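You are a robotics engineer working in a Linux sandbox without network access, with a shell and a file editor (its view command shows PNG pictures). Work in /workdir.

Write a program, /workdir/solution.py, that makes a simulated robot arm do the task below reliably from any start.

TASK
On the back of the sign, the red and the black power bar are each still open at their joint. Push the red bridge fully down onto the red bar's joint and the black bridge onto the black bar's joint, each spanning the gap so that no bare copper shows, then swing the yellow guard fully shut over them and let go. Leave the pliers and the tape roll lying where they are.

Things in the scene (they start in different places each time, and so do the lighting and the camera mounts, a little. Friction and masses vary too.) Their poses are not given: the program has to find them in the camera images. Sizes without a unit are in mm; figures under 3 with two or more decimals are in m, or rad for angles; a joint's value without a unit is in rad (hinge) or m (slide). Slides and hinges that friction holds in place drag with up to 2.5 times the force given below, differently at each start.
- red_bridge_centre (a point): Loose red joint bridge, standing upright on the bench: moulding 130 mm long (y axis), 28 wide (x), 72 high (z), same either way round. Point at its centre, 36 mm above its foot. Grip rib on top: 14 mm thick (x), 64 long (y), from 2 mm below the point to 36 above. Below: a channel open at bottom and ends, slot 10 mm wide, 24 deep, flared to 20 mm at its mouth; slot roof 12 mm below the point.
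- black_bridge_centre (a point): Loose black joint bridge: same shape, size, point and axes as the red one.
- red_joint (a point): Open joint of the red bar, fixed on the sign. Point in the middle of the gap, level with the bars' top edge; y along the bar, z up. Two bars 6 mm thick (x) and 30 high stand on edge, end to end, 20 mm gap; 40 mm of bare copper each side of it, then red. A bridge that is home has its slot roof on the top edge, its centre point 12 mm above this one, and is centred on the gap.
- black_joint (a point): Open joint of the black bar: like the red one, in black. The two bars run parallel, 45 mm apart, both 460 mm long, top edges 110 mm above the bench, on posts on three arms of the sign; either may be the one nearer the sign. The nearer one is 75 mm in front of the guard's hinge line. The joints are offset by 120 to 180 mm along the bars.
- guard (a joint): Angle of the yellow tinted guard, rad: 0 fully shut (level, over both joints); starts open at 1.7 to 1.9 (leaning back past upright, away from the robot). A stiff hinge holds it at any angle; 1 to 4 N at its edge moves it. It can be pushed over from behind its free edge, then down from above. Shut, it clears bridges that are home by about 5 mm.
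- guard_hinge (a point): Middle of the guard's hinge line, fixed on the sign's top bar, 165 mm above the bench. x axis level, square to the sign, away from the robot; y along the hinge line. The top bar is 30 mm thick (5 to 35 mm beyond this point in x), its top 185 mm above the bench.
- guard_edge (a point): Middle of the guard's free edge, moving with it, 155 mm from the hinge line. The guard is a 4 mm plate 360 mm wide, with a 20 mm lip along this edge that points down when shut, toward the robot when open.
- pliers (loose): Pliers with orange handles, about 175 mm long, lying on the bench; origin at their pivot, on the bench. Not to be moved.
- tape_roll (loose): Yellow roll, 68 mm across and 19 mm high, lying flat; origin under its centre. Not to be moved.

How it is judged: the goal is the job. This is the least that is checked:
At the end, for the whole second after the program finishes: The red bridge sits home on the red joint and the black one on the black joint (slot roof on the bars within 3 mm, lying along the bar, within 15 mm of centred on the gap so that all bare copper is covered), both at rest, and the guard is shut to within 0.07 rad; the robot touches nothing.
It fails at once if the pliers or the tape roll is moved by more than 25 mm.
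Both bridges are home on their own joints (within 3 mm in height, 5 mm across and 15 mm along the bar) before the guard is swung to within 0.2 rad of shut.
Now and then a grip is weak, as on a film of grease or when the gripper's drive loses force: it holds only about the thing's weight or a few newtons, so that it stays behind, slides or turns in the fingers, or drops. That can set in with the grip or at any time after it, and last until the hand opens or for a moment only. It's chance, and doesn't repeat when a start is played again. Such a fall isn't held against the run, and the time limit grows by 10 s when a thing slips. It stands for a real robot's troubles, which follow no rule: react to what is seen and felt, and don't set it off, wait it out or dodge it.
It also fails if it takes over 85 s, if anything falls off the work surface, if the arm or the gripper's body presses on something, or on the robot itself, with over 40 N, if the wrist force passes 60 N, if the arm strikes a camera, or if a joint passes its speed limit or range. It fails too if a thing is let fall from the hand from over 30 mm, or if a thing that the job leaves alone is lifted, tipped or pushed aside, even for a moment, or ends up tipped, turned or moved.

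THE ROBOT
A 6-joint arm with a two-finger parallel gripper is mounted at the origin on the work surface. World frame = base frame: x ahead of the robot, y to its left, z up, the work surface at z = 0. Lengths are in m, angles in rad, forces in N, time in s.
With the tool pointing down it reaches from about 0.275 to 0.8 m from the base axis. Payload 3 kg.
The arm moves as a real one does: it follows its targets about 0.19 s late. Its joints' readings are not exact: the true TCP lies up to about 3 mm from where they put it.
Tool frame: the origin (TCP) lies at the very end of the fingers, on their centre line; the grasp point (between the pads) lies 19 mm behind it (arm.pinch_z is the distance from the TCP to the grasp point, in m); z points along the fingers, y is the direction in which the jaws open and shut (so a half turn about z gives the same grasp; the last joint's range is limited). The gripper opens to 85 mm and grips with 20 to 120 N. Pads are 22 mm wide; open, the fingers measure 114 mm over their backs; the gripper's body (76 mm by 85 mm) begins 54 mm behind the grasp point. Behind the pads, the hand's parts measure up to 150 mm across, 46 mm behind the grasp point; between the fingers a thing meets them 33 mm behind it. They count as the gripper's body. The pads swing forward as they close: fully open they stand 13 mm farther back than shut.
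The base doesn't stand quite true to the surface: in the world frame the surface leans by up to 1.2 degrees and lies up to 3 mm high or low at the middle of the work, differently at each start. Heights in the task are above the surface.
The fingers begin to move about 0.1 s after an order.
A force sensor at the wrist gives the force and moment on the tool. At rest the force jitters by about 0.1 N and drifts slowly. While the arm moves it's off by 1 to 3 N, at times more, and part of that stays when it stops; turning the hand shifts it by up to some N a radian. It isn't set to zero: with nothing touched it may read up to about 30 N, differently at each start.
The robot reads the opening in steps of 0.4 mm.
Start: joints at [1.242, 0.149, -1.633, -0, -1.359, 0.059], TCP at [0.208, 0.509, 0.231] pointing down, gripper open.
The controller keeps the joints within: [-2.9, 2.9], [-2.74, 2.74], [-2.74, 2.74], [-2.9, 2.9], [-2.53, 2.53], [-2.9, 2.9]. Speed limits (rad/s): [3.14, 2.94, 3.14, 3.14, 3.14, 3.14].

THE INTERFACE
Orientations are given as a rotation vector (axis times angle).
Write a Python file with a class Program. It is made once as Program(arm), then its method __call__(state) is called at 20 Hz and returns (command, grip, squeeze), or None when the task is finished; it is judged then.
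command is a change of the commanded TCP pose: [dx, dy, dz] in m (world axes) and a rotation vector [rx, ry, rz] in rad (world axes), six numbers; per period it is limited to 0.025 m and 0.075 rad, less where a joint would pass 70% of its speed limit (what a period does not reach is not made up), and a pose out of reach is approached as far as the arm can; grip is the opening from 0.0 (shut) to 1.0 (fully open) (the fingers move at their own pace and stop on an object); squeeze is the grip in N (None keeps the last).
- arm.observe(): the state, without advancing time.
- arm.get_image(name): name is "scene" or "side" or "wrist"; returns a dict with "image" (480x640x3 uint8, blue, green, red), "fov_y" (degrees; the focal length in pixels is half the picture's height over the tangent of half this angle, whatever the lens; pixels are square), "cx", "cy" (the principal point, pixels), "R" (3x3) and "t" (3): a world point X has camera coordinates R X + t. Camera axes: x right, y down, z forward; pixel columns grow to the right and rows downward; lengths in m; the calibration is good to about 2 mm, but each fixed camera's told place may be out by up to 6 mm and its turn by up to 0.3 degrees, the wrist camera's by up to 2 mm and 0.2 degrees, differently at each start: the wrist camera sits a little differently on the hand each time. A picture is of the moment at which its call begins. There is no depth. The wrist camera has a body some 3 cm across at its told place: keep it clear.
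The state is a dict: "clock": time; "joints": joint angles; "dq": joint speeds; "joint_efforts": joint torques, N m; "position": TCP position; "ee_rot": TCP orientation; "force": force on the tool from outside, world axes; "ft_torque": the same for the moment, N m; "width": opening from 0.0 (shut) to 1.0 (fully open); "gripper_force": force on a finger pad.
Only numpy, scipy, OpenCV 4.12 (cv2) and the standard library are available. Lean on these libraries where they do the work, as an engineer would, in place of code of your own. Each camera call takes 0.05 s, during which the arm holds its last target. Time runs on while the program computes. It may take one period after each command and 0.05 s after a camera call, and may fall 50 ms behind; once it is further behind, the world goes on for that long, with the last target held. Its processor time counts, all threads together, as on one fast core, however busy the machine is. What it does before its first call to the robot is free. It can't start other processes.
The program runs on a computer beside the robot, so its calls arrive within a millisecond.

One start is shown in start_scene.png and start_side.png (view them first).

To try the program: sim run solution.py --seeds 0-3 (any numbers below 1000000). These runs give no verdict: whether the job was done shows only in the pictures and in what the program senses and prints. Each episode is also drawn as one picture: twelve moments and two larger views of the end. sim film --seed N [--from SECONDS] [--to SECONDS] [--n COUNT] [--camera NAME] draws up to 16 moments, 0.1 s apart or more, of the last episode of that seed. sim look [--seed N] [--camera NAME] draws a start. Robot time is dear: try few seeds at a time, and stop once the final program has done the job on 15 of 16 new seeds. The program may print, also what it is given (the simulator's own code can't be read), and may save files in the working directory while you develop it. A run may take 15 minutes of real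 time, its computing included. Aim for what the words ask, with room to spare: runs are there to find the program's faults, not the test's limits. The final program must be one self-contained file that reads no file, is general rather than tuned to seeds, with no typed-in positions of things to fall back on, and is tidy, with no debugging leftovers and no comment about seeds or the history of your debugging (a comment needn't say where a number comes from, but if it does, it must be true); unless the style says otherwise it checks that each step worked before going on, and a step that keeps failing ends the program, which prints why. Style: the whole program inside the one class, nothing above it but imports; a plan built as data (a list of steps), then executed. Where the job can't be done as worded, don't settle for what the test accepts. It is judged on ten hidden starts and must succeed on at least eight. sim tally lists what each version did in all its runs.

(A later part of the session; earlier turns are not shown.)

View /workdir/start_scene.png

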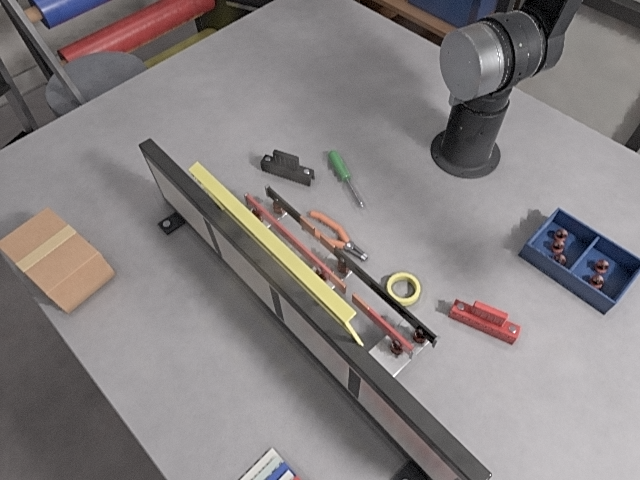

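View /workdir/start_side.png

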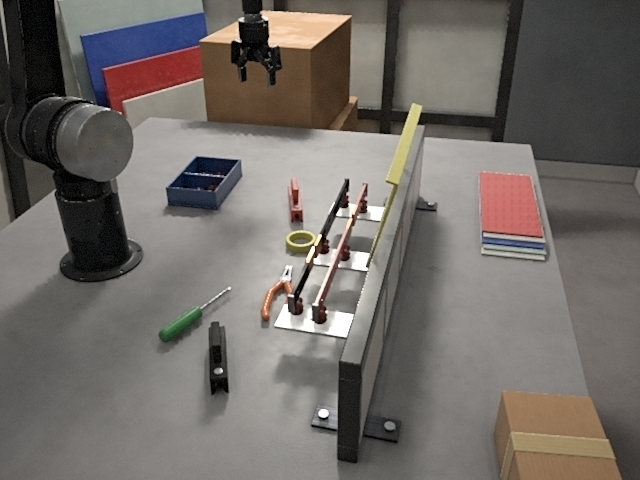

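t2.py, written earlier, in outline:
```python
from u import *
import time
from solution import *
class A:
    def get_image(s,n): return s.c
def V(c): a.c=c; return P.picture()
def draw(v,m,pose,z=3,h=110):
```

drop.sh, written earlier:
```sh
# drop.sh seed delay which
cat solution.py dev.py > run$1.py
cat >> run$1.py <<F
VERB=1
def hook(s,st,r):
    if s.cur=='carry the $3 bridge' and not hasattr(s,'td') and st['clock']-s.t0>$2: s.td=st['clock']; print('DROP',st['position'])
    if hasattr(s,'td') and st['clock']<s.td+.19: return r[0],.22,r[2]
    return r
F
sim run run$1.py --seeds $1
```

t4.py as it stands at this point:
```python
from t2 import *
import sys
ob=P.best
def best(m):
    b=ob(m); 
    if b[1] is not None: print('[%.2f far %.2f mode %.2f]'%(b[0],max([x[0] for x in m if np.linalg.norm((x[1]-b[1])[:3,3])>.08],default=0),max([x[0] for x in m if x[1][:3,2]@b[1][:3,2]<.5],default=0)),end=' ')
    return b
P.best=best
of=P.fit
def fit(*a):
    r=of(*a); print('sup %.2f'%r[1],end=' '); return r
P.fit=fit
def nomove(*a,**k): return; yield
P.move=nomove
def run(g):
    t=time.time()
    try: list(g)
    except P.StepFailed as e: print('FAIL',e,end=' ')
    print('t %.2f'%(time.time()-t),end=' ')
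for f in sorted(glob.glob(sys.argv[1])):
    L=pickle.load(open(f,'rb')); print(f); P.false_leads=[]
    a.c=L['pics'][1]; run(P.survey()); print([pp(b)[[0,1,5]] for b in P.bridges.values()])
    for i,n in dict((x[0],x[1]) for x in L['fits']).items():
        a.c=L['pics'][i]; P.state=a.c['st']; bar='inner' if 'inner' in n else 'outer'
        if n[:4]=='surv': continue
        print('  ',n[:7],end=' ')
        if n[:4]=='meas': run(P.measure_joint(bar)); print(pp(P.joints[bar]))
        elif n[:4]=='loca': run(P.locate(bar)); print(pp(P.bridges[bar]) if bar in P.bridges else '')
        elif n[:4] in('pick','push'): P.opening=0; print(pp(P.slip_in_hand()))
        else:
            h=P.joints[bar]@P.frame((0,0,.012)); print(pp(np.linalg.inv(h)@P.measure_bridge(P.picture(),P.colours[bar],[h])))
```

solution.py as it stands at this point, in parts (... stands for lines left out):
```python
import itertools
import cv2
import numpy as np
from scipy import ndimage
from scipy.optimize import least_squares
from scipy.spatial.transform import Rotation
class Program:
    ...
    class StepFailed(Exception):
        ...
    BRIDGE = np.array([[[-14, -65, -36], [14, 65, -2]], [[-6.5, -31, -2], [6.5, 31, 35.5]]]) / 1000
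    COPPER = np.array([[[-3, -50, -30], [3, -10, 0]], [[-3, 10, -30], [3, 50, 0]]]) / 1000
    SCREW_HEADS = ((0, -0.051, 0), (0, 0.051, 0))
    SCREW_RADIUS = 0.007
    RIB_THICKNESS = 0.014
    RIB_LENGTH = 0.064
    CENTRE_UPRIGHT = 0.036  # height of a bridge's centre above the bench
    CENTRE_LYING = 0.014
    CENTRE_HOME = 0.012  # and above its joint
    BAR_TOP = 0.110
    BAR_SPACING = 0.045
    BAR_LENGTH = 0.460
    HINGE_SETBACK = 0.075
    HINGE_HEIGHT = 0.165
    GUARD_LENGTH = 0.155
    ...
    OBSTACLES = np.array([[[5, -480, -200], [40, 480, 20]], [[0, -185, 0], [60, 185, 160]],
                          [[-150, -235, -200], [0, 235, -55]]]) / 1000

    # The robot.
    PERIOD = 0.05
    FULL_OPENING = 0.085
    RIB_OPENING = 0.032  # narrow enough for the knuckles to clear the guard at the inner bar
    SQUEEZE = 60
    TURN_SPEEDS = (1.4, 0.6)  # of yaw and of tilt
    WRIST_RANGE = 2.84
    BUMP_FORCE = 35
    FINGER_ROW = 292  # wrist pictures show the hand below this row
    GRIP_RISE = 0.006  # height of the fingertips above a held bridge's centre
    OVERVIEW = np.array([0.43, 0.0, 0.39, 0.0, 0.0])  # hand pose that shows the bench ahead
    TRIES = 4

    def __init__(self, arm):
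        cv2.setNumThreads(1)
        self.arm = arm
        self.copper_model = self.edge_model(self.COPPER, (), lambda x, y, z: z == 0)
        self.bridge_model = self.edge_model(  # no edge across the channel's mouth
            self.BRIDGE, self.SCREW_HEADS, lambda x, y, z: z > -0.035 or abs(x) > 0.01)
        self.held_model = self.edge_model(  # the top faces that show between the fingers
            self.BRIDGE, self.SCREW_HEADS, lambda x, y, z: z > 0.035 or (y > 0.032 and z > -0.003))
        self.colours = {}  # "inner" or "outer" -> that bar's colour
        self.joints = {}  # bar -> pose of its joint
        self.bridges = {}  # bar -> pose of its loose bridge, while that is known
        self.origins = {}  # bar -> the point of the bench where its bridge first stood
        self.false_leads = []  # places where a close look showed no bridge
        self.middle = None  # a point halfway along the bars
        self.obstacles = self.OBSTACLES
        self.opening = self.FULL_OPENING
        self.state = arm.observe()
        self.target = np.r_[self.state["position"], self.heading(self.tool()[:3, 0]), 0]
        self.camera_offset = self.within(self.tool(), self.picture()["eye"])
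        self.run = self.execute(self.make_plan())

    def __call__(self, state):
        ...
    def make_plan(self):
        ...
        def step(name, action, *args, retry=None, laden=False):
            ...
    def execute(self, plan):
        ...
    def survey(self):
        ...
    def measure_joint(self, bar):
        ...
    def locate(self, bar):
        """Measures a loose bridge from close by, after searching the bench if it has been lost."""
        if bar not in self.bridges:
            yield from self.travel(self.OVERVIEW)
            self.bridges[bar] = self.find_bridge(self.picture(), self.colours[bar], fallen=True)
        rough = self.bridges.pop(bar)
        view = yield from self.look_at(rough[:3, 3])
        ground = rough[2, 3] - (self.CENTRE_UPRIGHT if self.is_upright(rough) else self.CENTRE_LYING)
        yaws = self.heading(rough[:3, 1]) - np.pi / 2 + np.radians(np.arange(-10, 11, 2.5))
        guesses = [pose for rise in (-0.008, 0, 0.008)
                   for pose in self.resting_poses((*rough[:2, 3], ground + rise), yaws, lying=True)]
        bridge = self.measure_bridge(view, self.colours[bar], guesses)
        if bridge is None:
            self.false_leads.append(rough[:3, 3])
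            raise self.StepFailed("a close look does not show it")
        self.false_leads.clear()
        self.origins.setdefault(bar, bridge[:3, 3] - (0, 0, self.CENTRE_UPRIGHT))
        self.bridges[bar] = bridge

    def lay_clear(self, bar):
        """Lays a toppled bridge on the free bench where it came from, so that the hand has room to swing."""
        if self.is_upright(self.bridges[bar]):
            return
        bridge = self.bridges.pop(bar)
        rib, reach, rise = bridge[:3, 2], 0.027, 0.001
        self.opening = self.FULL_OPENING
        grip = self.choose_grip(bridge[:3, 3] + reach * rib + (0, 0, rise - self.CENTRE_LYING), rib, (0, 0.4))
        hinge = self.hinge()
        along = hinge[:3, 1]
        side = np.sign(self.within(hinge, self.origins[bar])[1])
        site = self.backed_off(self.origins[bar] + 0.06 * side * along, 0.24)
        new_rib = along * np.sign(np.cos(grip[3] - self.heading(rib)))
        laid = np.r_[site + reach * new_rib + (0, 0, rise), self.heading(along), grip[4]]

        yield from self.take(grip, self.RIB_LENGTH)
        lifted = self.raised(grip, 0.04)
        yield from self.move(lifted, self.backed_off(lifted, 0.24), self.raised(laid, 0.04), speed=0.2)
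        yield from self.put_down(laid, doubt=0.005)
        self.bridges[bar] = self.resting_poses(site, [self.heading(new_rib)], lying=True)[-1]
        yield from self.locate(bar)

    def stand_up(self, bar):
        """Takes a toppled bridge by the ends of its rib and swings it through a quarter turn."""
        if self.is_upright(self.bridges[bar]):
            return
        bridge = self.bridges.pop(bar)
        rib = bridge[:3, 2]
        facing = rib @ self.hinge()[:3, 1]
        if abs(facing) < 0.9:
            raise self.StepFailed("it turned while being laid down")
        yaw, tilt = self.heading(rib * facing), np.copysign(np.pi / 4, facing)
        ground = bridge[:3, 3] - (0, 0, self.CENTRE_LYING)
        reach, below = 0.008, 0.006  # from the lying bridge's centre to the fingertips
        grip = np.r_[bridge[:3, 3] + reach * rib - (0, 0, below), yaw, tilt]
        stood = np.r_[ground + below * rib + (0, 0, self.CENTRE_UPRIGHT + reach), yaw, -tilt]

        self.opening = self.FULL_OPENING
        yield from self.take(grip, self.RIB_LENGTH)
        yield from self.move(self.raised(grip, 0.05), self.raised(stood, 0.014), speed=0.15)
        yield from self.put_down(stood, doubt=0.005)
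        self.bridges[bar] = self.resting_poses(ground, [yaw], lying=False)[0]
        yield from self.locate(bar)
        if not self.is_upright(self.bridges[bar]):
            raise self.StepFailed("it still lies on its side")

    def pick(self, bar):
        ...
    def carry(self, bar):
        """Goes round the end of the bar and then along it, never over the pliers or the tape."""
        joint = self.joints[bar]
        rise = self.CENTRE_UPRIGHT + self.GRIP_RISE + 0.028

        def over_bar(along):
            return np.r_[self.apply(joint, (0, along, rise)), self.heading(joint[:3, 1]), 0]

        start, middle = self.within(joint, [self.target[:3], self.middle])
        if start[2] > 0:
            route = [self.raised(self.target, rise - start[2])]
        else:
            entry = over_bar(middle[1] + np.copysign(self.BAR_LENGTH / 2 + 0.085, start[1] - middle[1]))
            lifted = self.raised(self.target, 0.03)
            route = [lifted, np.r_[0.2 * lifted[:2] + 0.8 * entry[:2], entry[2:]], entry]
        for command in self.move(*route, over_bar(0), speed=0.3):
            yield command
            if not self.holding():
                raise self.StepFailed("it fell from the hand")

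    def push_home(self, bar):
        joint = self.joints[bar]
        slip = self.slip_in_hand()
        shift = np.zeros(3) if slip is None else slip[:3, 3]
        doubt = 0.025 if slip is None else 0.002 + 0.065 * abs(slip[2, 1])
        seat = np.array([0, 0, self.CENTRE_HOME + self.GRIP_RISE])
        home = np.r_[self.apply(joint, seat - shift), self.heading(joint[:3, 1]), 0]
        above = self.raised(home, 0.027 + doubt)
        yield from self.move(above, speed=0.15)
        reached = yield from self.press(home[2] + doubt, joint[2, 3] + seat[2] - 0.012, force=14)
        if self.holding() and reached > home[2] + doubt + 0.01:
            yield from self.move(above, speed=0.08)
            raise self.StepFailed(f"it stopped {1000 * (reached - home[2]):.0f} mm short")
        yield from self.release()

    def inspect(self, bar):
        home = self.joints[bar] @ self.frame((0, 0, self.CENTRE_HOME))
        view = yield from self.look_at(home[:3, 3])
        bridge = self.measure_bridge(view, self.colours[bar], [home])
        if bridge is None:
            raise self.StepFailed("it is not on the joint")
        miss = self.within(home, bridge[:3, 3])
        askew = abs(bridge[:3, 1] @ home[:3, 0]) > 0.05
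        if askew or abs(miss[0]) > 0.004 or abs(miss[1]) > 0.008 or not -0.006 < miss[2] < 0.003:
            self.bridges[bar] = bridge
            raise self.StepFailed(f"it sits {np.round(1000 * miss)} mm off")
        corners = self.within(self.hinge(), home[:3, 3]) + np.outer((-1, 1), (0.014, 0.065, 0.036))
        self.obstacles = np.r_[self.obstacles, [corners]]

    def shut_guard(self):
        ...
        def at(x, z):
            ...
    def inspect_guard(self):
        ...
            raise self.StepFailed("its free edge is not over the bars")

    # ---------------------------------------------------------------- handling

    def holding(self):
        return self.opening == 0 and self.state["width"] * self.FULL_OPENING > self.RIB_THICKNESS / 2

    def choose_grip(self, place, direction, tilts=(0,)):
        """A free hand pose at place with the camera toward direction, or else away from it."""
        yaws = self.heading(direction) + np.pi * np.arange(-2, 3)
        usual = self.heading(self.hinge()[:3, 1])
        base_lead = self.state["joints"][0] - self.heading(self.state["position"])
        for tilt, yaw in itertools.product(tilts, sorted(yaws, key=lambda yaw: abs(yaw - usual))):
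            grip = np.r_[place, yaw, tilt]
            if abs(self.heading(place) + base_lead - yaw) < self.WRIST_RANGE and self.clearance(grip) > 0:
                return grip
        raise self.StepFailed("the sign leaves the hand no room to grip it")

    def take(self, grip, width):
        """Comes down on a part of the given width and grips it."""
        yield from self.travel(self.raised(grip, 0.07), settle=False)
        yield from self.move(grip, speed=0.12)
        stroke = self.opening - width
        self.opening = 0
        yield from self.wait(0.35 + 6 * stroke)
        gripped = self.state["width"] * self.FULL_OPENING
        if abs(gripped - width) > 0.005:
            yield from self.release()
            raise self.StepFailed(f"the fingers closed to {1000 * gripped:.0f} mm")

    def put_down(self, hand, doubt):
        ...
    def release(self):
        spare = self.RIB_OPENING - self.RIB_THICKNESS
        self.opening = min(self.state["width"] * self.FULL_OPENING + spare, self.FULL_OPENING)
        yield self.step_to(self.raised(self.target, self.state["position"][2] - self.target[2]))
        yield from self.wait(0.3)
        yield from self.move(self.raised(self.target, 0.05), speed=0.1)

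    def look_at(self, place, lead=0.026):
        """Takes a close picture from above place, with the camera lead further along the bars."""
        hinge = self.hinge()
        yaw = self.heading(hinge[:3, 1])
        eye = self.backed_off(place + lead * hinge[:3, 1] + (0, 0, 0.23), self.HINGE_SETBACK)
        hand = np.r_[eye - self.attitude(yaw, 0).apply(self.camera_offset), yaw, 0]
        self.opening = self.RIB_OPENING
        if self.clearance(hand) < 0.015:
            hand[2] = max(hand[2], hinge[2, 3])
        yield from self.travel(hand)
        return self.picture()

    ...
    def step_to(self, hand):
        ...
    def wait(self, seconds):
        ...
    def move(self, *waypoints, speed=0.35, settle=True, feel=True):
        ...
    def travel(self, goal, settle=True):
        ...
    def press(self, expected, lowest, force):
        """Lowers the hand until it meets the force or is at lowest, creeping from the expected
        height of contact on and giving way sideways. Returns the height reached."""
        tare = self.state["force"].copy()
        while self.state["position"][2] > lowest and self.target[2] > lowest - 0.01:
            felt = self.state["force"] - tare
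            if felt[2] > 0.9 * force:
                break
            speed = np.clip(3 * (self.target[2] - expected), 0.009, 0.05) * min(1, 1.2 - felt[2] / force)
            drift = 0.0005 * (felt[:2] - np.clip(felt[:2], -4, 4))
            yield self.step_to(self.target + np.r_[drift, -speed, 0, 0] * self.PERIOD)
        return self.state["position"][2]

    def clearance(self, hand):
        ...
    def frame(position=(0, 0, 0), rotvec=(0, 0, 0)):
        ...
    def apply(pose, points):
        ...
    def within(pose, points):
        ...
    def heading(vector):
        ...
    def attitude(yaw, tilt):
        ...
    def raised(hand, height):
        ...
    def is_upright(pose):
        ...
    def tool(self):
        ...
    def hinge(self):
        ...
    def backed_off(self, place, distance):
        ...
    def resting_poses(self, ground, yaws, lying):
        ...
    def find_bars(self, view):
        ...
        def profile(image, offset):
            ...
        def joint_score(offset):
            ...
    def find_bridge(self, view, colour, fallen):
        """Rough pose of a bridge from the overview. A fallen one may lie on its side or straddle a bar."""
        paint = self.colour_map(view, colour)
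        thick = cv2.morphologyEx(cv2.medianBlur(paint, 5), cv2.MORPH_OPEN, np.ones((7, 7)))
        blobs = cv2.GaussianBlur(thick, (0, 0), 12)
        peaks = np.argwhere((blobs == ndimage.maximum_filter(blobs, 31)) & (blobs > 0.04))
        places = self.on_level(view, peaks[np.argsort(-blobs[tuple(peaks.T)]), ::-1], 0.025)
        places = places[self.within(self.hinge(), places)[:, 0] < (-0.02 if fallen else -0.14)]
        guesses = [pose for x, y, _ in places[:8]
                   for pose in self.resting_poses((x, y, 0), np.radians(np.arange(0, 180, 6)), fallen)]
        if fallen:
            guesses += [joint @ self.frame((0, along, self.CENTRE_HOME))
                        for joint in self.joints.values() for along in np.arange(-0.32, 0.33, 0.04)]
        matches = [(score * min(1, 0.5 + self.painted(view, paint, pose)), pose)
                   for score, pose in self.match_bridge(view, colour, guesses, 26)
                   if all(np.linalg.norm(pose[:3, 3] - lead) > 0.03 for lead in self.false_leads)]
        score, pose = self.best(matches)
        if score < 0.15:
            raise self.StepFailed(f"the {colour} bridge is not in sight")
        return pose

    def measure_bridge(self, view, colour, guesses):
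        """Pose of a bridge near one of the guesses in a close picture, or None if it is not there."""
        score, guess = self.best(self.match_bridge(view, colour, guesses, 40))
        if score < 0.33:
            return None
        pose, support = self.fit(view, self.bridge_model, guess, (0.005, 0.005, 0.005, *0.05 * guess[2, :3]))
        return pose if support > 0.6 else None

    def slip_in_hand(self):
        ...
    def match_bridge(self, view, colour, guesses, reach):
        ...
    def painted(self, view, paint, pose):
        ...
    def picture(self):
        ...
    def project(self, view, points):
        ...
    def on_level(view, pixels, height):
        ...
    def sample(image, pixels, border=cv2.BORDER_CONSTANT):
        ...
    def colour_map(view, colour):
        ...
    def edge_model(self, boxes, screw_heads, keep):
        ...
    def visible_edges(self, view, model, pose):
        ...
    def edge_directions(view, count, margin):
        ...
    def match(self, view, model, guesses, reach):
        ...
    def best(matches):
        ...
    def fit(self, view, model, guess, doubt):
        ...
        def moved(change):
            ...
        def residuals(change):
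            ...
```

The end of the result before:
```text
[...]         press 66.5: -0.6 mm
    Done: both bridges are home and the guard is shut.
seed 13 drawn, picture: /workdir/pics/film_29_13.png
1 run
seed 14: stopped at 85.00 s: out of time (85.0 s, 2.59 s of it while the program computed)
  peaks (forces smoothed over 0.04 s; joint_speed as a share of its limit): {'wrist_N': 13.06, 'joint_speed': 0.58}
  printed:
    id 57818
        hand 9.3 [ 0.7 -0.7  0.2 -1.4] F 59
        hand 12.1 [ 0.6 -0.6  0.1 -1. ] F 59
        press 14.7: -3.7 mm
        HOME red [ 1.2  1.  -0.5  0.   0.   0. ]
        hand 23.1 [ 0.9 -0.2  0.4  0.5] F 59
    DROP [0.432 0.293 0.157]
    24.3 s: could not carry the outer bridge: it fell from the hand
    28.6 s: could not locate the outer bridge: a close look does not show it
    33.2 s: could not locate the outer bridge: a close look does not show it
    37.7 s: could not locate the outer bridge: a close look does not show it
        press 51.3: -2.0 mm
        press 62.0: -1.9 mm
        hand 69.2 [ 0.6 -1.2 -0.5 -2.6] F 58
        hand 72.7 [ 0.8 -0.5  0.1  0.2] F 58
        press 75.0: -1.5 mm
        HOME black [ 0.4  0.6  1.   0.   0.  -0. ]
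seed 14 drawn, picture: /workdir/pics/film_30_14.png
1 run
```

```bash
cd /workdir; cat > t5.py <<'E'
from t2 import *
import warnings;warnings.simplefilter('ignore')
def nomove(*a,**k): return; yield
P.move=nomove
ob=P.best
def best(m):
    b=ob(m); P.last=m; return b
P.best=best
rows=[]
for id,bar in((32139,'inner'),(57818,'outer'),(17962,'inner'),(3779,'outer'),(46322,'inner'),(30714,'inner')):
    L=pickle.load(open('d/r_%d.pkl'%id,'rb')); a.c=L['pics'][1]; list(P.survey())
    i=[k for k,c in enumerate(L['pics']) if c['st']['position'][2]>.35][1]
    v=V(L['pics'][i]); t=time.time(); P.find_bridge(v,P.colours[bar],True); print(id,time.time()-t)
    im=L['pics'][i]['image'].copy(); seen=[]
    for sc,p in sorted(P.last,key=lambda m:-m[0]):
        if all(np.linalg.norm((p-q)[:3,3])>.05 for q in seen) and len(seen)<3:
            print('  %.2f'%sc,pp(p))
            for px in P.visible_edges(v,P.bridge_model,p)[1]: im[int(px[1]+.5),int(px[0]+.5)]=[(0,255,0),(0,255,255),(255,0,0)][len(seen)]
            seen.append(p)
    rows.append(np.hstack([im[:292],cv2.cvtColor((P.colour_map(v,P.colours[bar])*255).astype('u1'),8),L['pics'][i+1]['image'][:292]]))
cv2.imwrite('a.png',np.vstack(rows))
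E
python3 t5.py
```

View /workdir/a.png

```text
32139 0.7731153964996338
  0.26 [ 591.9  190.4   14.  -174.    90.     0. ]
  0.25 [ 519.7  -80.5   14.  -174.    90.     0. ]
  0.22 [ 532.  -259.1   14.   -12.    90.     0. ]
57818 0.7756166458129883
  0.26 [542.4 352.8  14.   12.  -90.    0. ]
  0.25 [ 620.3 -200.1   14.    -0.    90.     0. ]
  0.24 [499.4 185.5  14.   -6.   90.    0. ]
17962 0.7024233341217041
  0.46 [ 370.8 -301.    14.   -90.    90.     0. ]
  0.31 [536.6 233.1  14.  168.  -90.    0. ]
  0.28 [626.3 296.3  14.   -0.   90.    0. ]
3779 0.5593082904815674
  0.53 [380.8 314.2  14.   18.  -90.    0. ]
  0.40 [488.6 295.2  36.    0.    0.  174. ]
  0.38 [491.2 252.  122.    0.    0.   -5.2]
46322 0.3329808712005615
  0.58 [542.6 190.3 122.    0.    0.   -7.4]
  0.43 [ 529.2  225.2   14.  -174.    90.     0. ]
  0.20 [ 503.3 -164.1   36.     0.     0.   168. ]
30714 0.534510612487793
  0.61 [524.2 336.8  14.   -0.   90.    0. ]
  0.28 [528.8 310.  122.    0.    0.    3.9]
  0.22 [ 578.  -109.3  122.     0.     0.     3.9]
```

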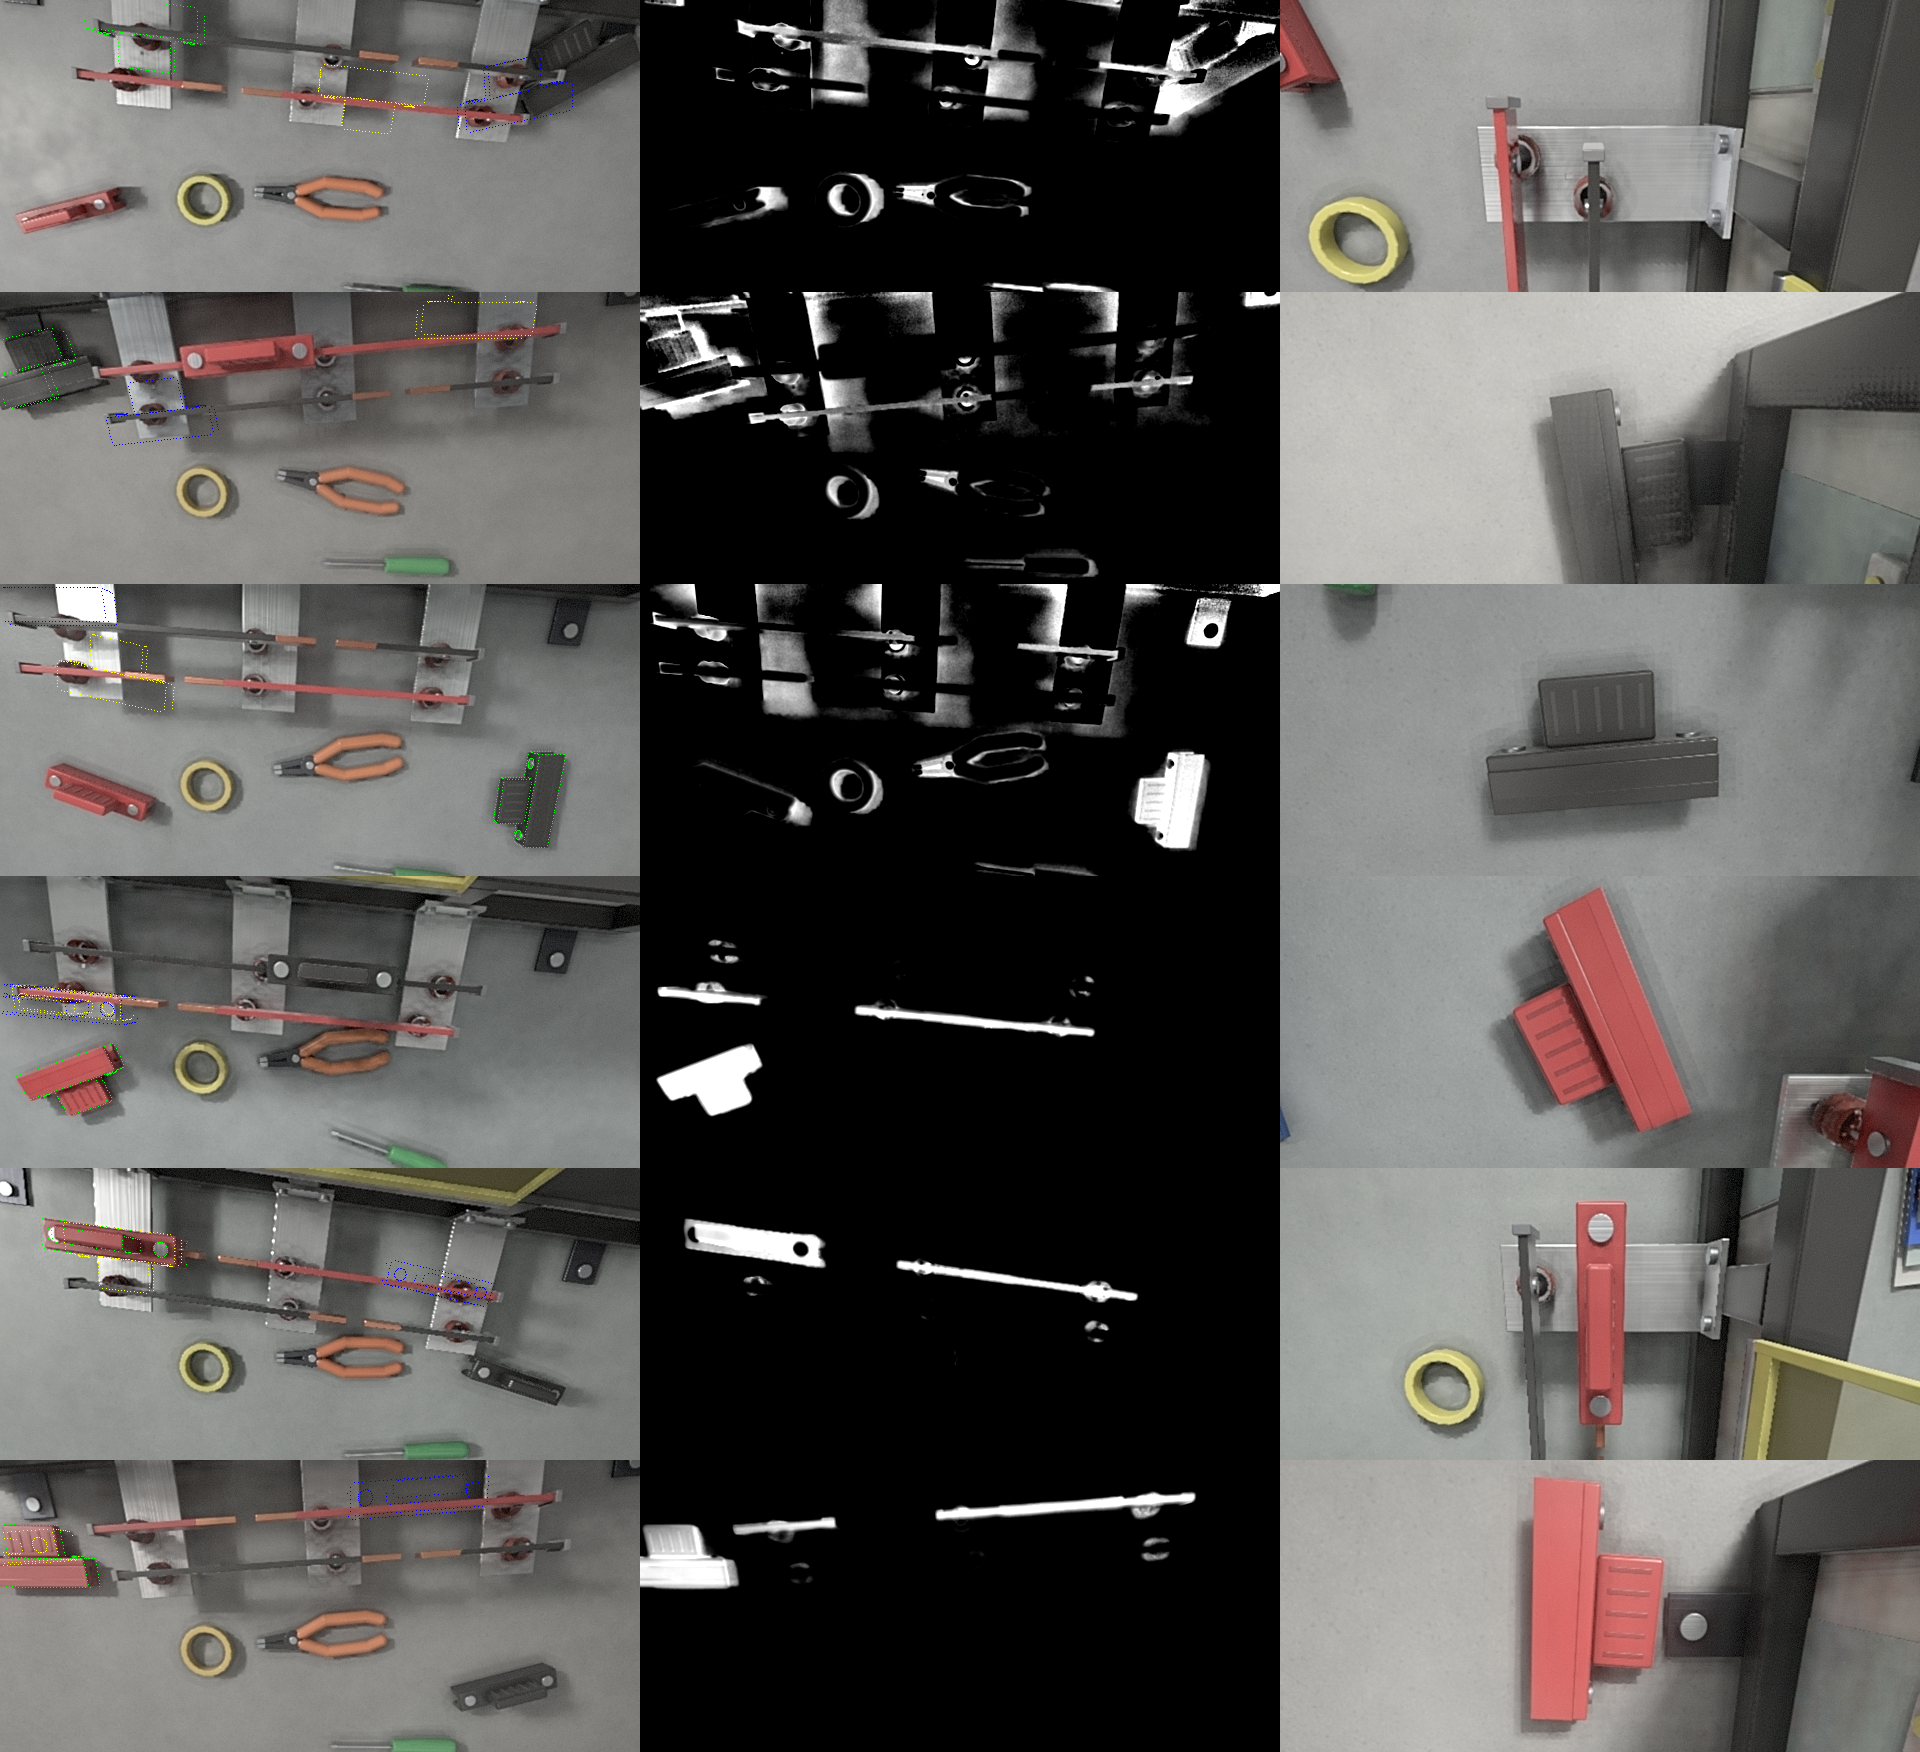

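```bash
cd /workdir; python3 - <<'E'
s=open('solution.py').read()
def sub(a,b):
    global s
    assert s.count(a)==1,a
    s=s.replace(a,b)
sub("""            yield from self.travel(self.OVERVIEW)
            self.bridges[bar] = self.find_bridge(self.picture(), self.colours[bar], fallen=True)
""","""            view = yield from self.look_around()
            self.bridges[bar] = self.find_bridge(view, self.colours[bar], fallen=True)
""")
sub("""        self.middle = None ""","""        self.lost_at = None  # where the hand was when a bridge fell, until it has looked there
        self.middle = None """)
sub("""            yield command
            if not self.holding():
                raise self.StepFailed("it fell from the hand")
""","""            yield command
            self.check_hold()
""")
sub("""        joint = self.joints[bar]
        slip = self.slip_in_hand()
""","""        joint = self.joints[bar]
        slip = self.slip_in_hand()
""")
sub("""        yield from self.move(above, speed=0.15)
""","""        yield from self.move(above, speed=0.15)
        self.check_hold()
""")
sub("0.027 + doubt","0.03 + doubt")
sub("0.009, 0.05)","0.009, 0.016)")
sub("self.raised(laid, 0.04), speed=0.2)","self.raised(laid, 0.04),\n                             self.raised(laid, 0.012), speed=0.2)")
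sub("    def choose_grip(",'''    def check_hold(self):
        if not self.holding():
            self.lost_at = self.state["position"].copy()
            raise self.StepFailed("it fell from the hand")

    def choose_grip(''')
sub('''    def look_at(self, place, lead=0.026):
        """Takes a close picture from above place''','''    def look_around(self):
        """Takes a wide picture: of the bench under a fresh fall, or else of the whole bench."""
        if self.lost_at is None:
            yield from self.travel(self.OVERVIEW)
            return self.picture()
        place, self.lost_at = self.backed_off(self.lost_at * (1, 1, 0), 0.12), None
        return (yield from self.look_at(place, lead=0.075, height=0.54))

    def look_at(self, place, lead=0.026, height=0.23):
        """Takes a picture from above place''')
sub("(0, 0, 0.23), self.HINGE_SETBACK","(0, 0, height), self.HINGE_SETBACK")
open('solution.py','w').write(s)
E
bash drop.sh 10 0.85 inner; bash drop.sh 14 0.8 outer
```

```text
seed 10: stopped at 25.43 s: the force at the wrist passed 60 N (25.43 s, 0.81 s of it while the program computed)
  peaks (forces smoothed over 0.04 s; joint_speed as a share of its limit): {'wrist_N': 60.21, 'joint_speed': 0.54}
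  printed:
    id 32139
        hand 8.9 [ -1.2  -1.  -15.8  -0.3] F 3
        press 9.9: -6.0 mm
    11.3 s: could not pick up the inner bridge: the grip is weak
        hand 15.4 [-1.  -1.1  0.7 -0.3] F 58
    DROP [ 0.443 -0.289  0.15 ]
    16.7 s: could not carry the inner bridge: it fell from the hand
seed 10 drawn, picture: /workdir/pics/film_31_10.png
1 run
seed 14: ran (44.34 s, 2.29 s of it while the program computed)
  peaks (forces smoothed over 0.04 s; joint_speed as a share of its limit): {'wrist_N': 10.84, 'joint_speed': 0.57}
  printed:
    id 57818
        hand 9.3 [ 0.7 -0.7  0.2 -1.4] F 59
        hand 12.2 [ 0.7 -0.6  0.1 -1.1] F 59
        press 15.8: -3.7 mm
        HOME red [ 1.   1.1 -0.4  0.   0.   0.1]
        hand 24.2 [ 0.9 -0.2  0.3  0.5] F 59
    DROP [0.432 0.293 0.157]
    25.4 s: could not carry the outer bridge: it fell from the hand
    29.2 s: could not locate the outer bridge: a close look does not show it
    33.9 s: could not locate the outer bridge: a close look does not show it
    38.4 s: could not locate the outer bridge: a close look does not show it
    42.9 s: could not locate the outer bridge: a close look does not show it
    Stopping: that step has failed 4 times.
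seed 14 drawn, picture: /workdir/pics/film_32_14.png
1 run
```

```bash
cd /workdir; sed -i "s/^for id,bar in(.*/for id,bar in((32139,'inner'),(57818,'outer')):/" t5.py; python3 t5.py; sim film --seed 10 --from 23.6 --to 25.4 --n 6 --camera side; cp pics/$(ls -t pics | head -1) b.png; python3 -c "
from t2 import *
L=pickle.load(open('d/r_32139.pkl','rb'));print([(f[1],pp(f[4]),f[5]) for f in L['fits'][::len(L['fits'])-1]])" 2>/dev/null
```

View /workdir/a.png

View /workdir/b.png

```text
32139 0.6661486625671387
  0.34 [ 559. -368.   14.   -0.   90.    0.]
  0.30 [ 563.6 -288.4   14.   174.   -90.     0. ]
  0.22 [ 557.3 -124.2   14.     0.   -90.     0. ]
57818 0.5206947326660156
  0.21 [148.4 328.3  14.    0.  -90.    0. ]
  0.20 [129.1 245.8  36.    0.    0.   90. ]
  0.18 [489.7 113.9  36.    0.    0.    6. ]
picture: /workdir/pics/part_2_10.png
[('measure the inner joint', array([ 559.9, -109.3,  108.1,    0. ,    0. ,   -5.5]), np.float64(1.0)), ('locate the inner bridge', array([ 560.3, -366.8,   10.2,    2.5,   90. ,    0. ]), np.float64(0.777027027027027))]
```

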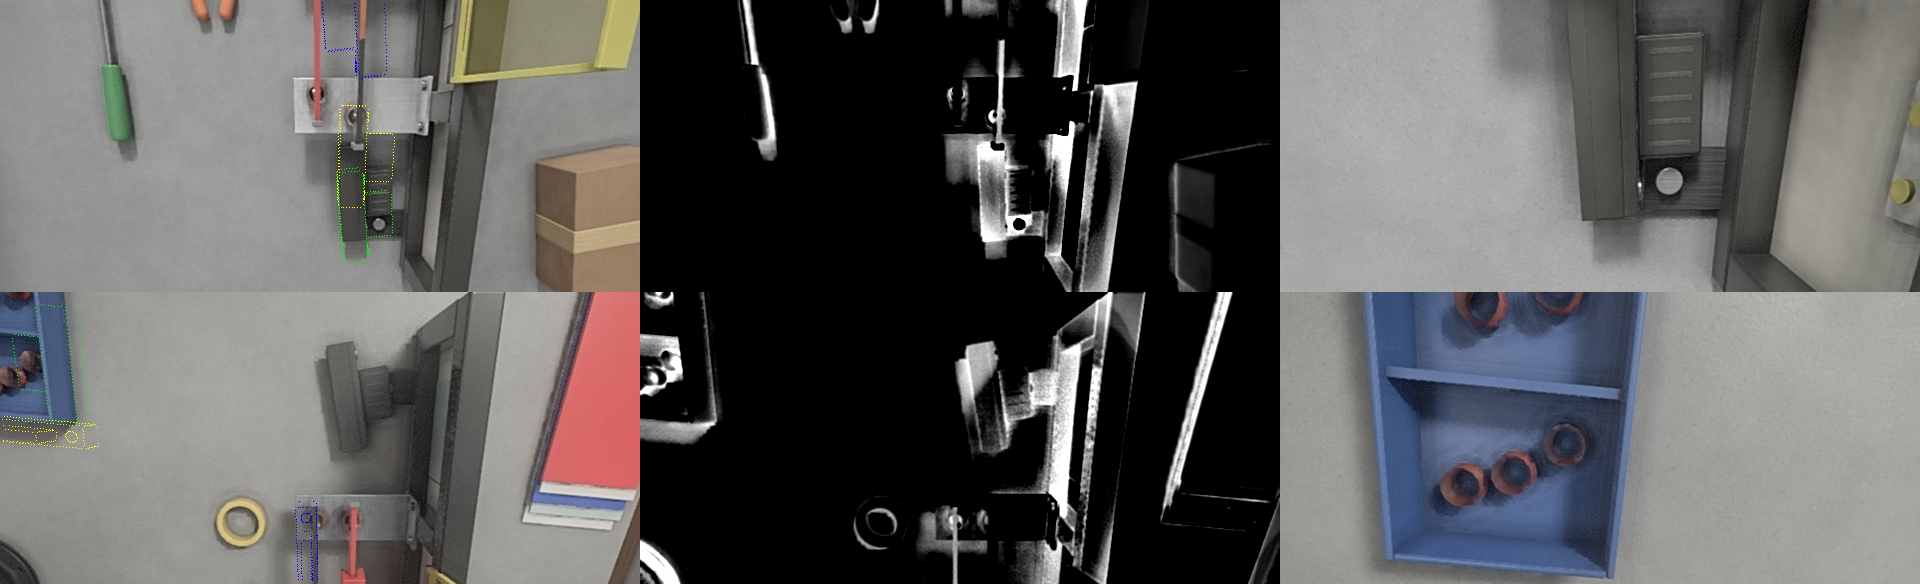

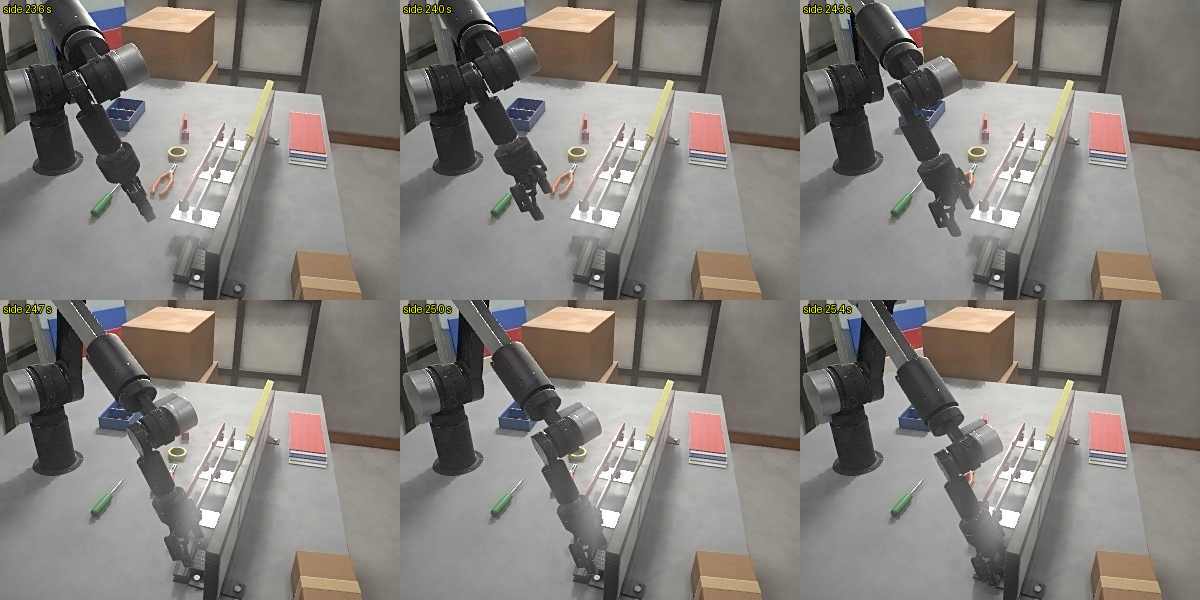

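```bash
cd /workdir; python3 - <<'E'
s=open('solution.py').read()
def sub(a,b):
    global s
    assert s.count(a)==1,a
    s=s.replace(a,b)
def rep(a,b,new):
    global s
    i=s.index(a); j=s.index(b,i); s=s[:i]+new+s[j:]
rep("        thick = cv2.morph","                   for pose in self.resting_poses((x, y, 0)","""        cell = 40
        thick = cv2.morphologyEx(cv2.medianBlur(paint, 5), cv2.MORPH_OPEN, np.ones((5, 5)))
        cells = np.mgrid[cell // 2:paint.shape[1]:cell, cell // 2:paint.shape[0]:cell].reshape(2, -1).T
        places = self.on_level(view, cells, 0.025)
        in_reach = np.linalg.norm(places, axis=1) > self.LEAST_REACH
        in_front = self.within(self.hinge(), places)[:, 0] < (-0.025 if fallen else -0.13)
        amount = cv2.blur(thick, (cell + 10, cell + 10))[cells[:, 1], cells[:, 0]] * (in_reach & in_front)
        likely = np.argsort(-amount)[:18]
        guesses = [pose for x, y, _ in places[likely[amount[likely] > 0.01]]
""")
sub("    WRIST_RANGE","    LEAST_REACH = 0.275\n    WRIST_RANGE")
sub("colour, guesses, 26)","colour, guesses, cell // 2 + 4)")
sub("self.colours[bar], guesses)\n","self.colours[bar], guesses, 40 if self.is_upright(rough) else 70)\n")
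sub("self.colours[bar], [home])","self.colours[bar], [home], 40)")
sub("def measure_bridge(self, view, colour, guesses):","def measure_bridge(self, view, colour, guesses, reach):")
sub("colour, guesses, 40))","colour, guesses, reach))")
sub("support > 0.6 else","support > 0.7 else")
sub("""        yield from self.take(grip, self.RIB_LENGTH)
        lifted""","""        yield from self.take(grip, self.RIB_LENGTH, creep=0.018)
        lifted""")
sub('''    def take(self, grip, width):
        """Comes down on a part of the given width and grips it."""''','''    def take(self, grip, width, creep=0.0):
        """Comes down on a part of the given width, feeling its way over the last creep, and grips it."""''')
sub("""        yield from self.move(grip, speed=0.12)
""","""        yield from self.move(self.raised(grip, creep), speed=0.12)
        if creep and (yield from self.press(grip[2], grip[2], force=6)) > grip[2] + 0.002:
            yield from self.release()
            raise self.StepFailed("a finger came down on something")
""")
open('solution.py','w').write(s)
E
sed -i "s/^for id,bar in(.*/for id,bar in((32139,'inner'),(57818,'outer'),(17962,'inner'),(3779,'outer'),(46322,'inner'),(30714,'inner')):/" t5.py; python3 t5.py
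sed -i 's/^    for i,n in dict/    if len(sys.argv)>2: continue\n&/' t4.py; python3 t4.py 'd/r_*' s | grep far
```

```text
32139 1.4779598712921143
  0.40 [ 560.1 -335.1   14.    -0.    90.     0. ]
  0.34 [ 522.6 -283.5   14.     0.   -90.     0. ]
  0.25 [ 560.8 -226.    14.    -0.    90.     0. ]
57818 1.474614143371582
  0.28 [542.7 325.8  14.  -12.   90.    0. ]
  0.26 [493.8 299.1  14.   18.  -90.    0. ]
  0.22 [147.5 328.2  14.    0.  -90.    0. ]
17962 1.5523717403411865
  0.44 [ 370.8 -300.7   14.   -90.    90.     0. ]
  0.28 [ 582.4  335.6   14.  -168.    90.     0. ]
  0.27 [532.7 231.4  14.   -0.   90.    0. ]
3779 1.46549391746521
  0.55 [381.2 313.7  14.   18.  -90.    0. ]
  0.38 [491.2 252.  122.    0.    0.   -5.2]
  0.37 [485.7 280.   36.    0.    0.  174. ]
46322 1.588923454284668
  0.58 [542.6 190.3 122.    0.    0.   -7.4]
  0.47 [ 529.8  224.4   14.  -174.    90.     0. ]
  0.37 [579.5 292.8  14.  168.  -90.    0. ]
30714 1.1824095249176025
  0.64 [524.1 337.5  14.   -0.   90.    0. ]
  0.31 [524.3 275.9  14.   -0.   90.    0. ]
  0.28 [528.8 310.  122.    0.    0.    3.9]
[0.41 far 0.00 mode 0.00] [0.49 far 0.20 mode 0.00] t 0.88 [array([ 374.4, -294.4,    6. ]), array([380.9, 316.9,  24. ])]
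[0.50 far 0.34 mode 0.00] [0.41 far 0.20 mode 0.00] t 1.05 [array([383.8, 278.5, 156. ]), array([ 380. , -286.9,   18. ])]
[0.49 far 0.31 mode 0.00] [0.44 far 0.24 mode 0.00] t 1.03 [array([361.6, 294.5,  12. ]), array([ 360.6, -303.6,    0. ])]
[0.59 far 0.29 mode 0.00] [0.40 far 0.22 mode 0.00] t 1.08 [array([364.3, 291.4,  18. ]), array([ 370.2, -248.7,  162. ])]
[0.54 far 0.27 mode 0.00] [0.45 far 0.20 mode 0.00] t 1.07 [array([389. , 277.4,  24. ]), array([ 350.7, -278.7,   24. ])]
[0.39 far 0.18 mode 0.00] [0.47 far 0.00 mode 0.00] t 0.94 [array([ 356.3, -269.6,   18. ]), array([391.2, 304.6,  12. ])]
[0.54 far 0.28 mode 0.00] [0.43 far 0.20 mode 0.00] t 1.13 [array([380.8, 320.9,  12. ]), array([ 347.8, -253.4,   18. ])]
[0.57 far 0.38 mode 0.00] [0.47 far 0.22 mode 0.00] t 1.13 [array([365.9, 281.8,  24. ]), array([ 353.7, -306.2,   24. ])]
[0.50 far 0.26 mode 0.00] [0.48 far 0.00 mode 0.00] t 0.92 [array([ 377.1, -281.1,  162. ]), array([352. , 301.6,   0. ])]
[0.50 far 0.20 mode 0.00] [0.36 far 0.00 mode 0.00] t 0.94 [array([361.8, 285.2,  24. ]), array([ 384.1, -298.1,    6. ])]
[0.47 far 0.33 mode 0.00] [0.49 far 0.17 mode 0.00] t 1.05 [array([ 350.7, -299.9,  174. ]), array([357.5, 284.5, 168. ])]
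[0.45 far 0.21 mode 0.00] [0.40 far 0.00 mode 0.00] t 0.98 [array([386.4, 310.6, 168. ]), array([ 375.8, -311.4,    0. ])]
[0.49 far 0.27 mode 0.00] [0.37 far 0.19 mode 0.00] t 1.00 [array([375.5, 265.5,   0. ]), array([ 353.7, -290.2,  156. ])]
[0.33 far 0.23 mode 0.00] [0.57 far 0.00 mode 0.00] t 0.75 [array([ 367.6, -273.3,  162. ]), array([382.4, 280.1,   6. ])]
[0.41 far 0.25 mode 0.00] [0.53 far 0.00 mode 0.00] t 0.94 [array([ 380. , -291.1,  156. ]), array([381. , 309.1, 162. ])]
```

```bash
cd /workdir; bash drop.sh 10 0.85 inner; bash drop.sh 14 0.8 outer
```

```text
seed 10: stopped at 22.34 s: the force at the wrist passed 60 N (22.34 s, 1.94 s of it while the program computed)
  peaks (forces smoothed over 0.04 s; joint_speed as a share of its limit): {'wrist_N': 67.54, 'joint_speed': 0.54}
  printed:
    id 32139
        hand 9.5 [-0.9 -1.   0.6 -0.3] F 58
    DROP [ 0.443 -0.289  0.15 ]
    10.7 s: could not carry the inner bridge: it fell from the hand
        press 22.1: -0.2 mm
seed 10 drawn, picture: /workdir/pics/film_33_10.png
1 run
seed 14: ran (83.63 s, 3.63 s of it while the program computed)
  peaks (forces smoothed over 0.04 s; joint_speed as a share of its limit): {'wrist_N': 27.6, 'joint_speed': 0.51}
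  printed:
    id 57818
        hand 9.7 [ 0.7 -0.5 -0.6 -1.4] F 59
        hand 12.5 [ 0.8 -0.4 -0.5 -1.3] F 59
        press 16.3: -3.3 mm
        HOME red [ 1.1  1.  -0.3  0.   0.   0.1]
        hand 24.7 [ 0.9 -0.3  0.2  0.4] F 59
    DROP [0.432 0.293 0.157]
    25.9 s: could not carry the outer bridge: it fell from the hand
    29.8 s: could not locate the outer bridge: a close look does not show it
        press 40.1: -0.0 mm
        press 45.0: -2.9 mm
        press 56.0: -1.6 mm
        hand 63.2 [ 0.6 -0.6 -0.1  0.6] F 58
        hand 66.7 [ 0.8 -0.4  0.3  0.2] F 58
        press 69.9: -1.8 mm
        HOME black [ 0.4  0.6  0.4  0.   0.  -0. ]
        press 80.9: -1.0 mm
    Done: both bridges are home and the guard is shut.
seed 14 drawn, picture: /workdir/pics/film_34_14.png
1 run
```

```bash
cd /workdir; python3 - <<'E'
s=open('solution.py').read()
def sub(a,b):
    global s
    assert s.count(a)==1,a
    s=s.replace(a,b)
sub("""        if creep and (yield from self.press(grip[2], grip[2], force=6)) > grip[2] + 0.002:
            yield from self.release()
            raise self.StepFailed("a finger came down on something")
""","""        if creep:
            advance = 0.008  # the pads swing forward as they close, so that much room is needed below them
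            reached = yield from self.press(grip[2] - advance, grip[2] - advance, force=6)
            yield from self.move(self.raised(grip, reached + advance - grip[2]))
""")
sub("creep=0.018","creep=0.016")
sub("self.raised(laid, 0.012)","self.raised(laid, 0.016)")
open('solution.py','w').write(s)
E
cat > t6.py <<'E'
exec(open('t4.py').read().split('for f in sorted')[0])
import warnings;warnings.simplefilter('ignore')
L=pickle.load(open('d/r_57818.pkl','rb')); a.c=L['pics'][1]; run(P.survey());print()
r=[]
for i in [k for k,c in enumerate(L['pics']) if c['st']['position'][2]>.35][1:]:
    P.bridges['outer']=b=P.find_bridge(V(L['pics'][i]),'black',True);print(pp(b)); a.c=L['pics'][i+1]; run(P.locate('outer'));print(); r.append(np.hstack([L['pics'][i]['image'],a.c['image']]))
cv2.imwrite('a.png',np.vstack(r))
E
python3 t6.py; bash drop.sh 10 0.85 inner
```

View /workdir/a.png

```text
[0.50 far 0.20 mode 0.00] [0.36 far 0.00 mode 0.00] t 0.95 
[0.31 far 0.21 mode 0.27] [498.9 300.2  14.   12.  -90.    0. ]
[0.47 far 0.00 mode 0.35] sup 0.66 FAIL a close look does not show it t 0.54 
[0.29 far 0.29 mode 0.27] [547.7 322.5  14.  -12.   90.    0. ]
[0.38 far 0.00 mode 0.28] sup 0.89 t 0.48 
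seed 10: ran (81.28 s, 2.88 s of it while the program computed)
  peaks (forces smoothed over 0.04 s; joint_speed as a share of its limit): {'wrist_N': 27.67, 'joint_speed': 0.54}
  printed:
    id 32139
        hand 9.3 [-1.  -1.   0.5 -0.4] F 58
    DROP [ 0.443 -0.289  0.15 ]
    10.6 s: could not carry the inner bridge: it fell from the hand
        press 21.4: +6.1 mm
        press 28.8: +3.0 mm
        press 40.0: -0.8 mm
        hand 47.4 [-0.9 -1.7 -0.4  0.4] F 59
        hand 50.2 [-1.1 -2.3 -0.7 -2.1] F 59
        press 53.9: -4.0 mm
        HOME black [1.4 1.8 0.2 0.  0.  0.1]
        hand 62.0 [-0.9 -1.5 -0.2 -0.5] F 58
        hand 64.4 [-1.1 -1.8 -0.4 -0.5] F 58
        press 67.9: -2.9 mm
        HOME red [ 0.7  1.6 -0.4  0.   0.   0.1]
        press 78.6: +1.6 mm
    Done: both bridges are home and the guard is shut.
seed 10 drawn, picture: /workdir/pics/film_35_10.png
1 run
```

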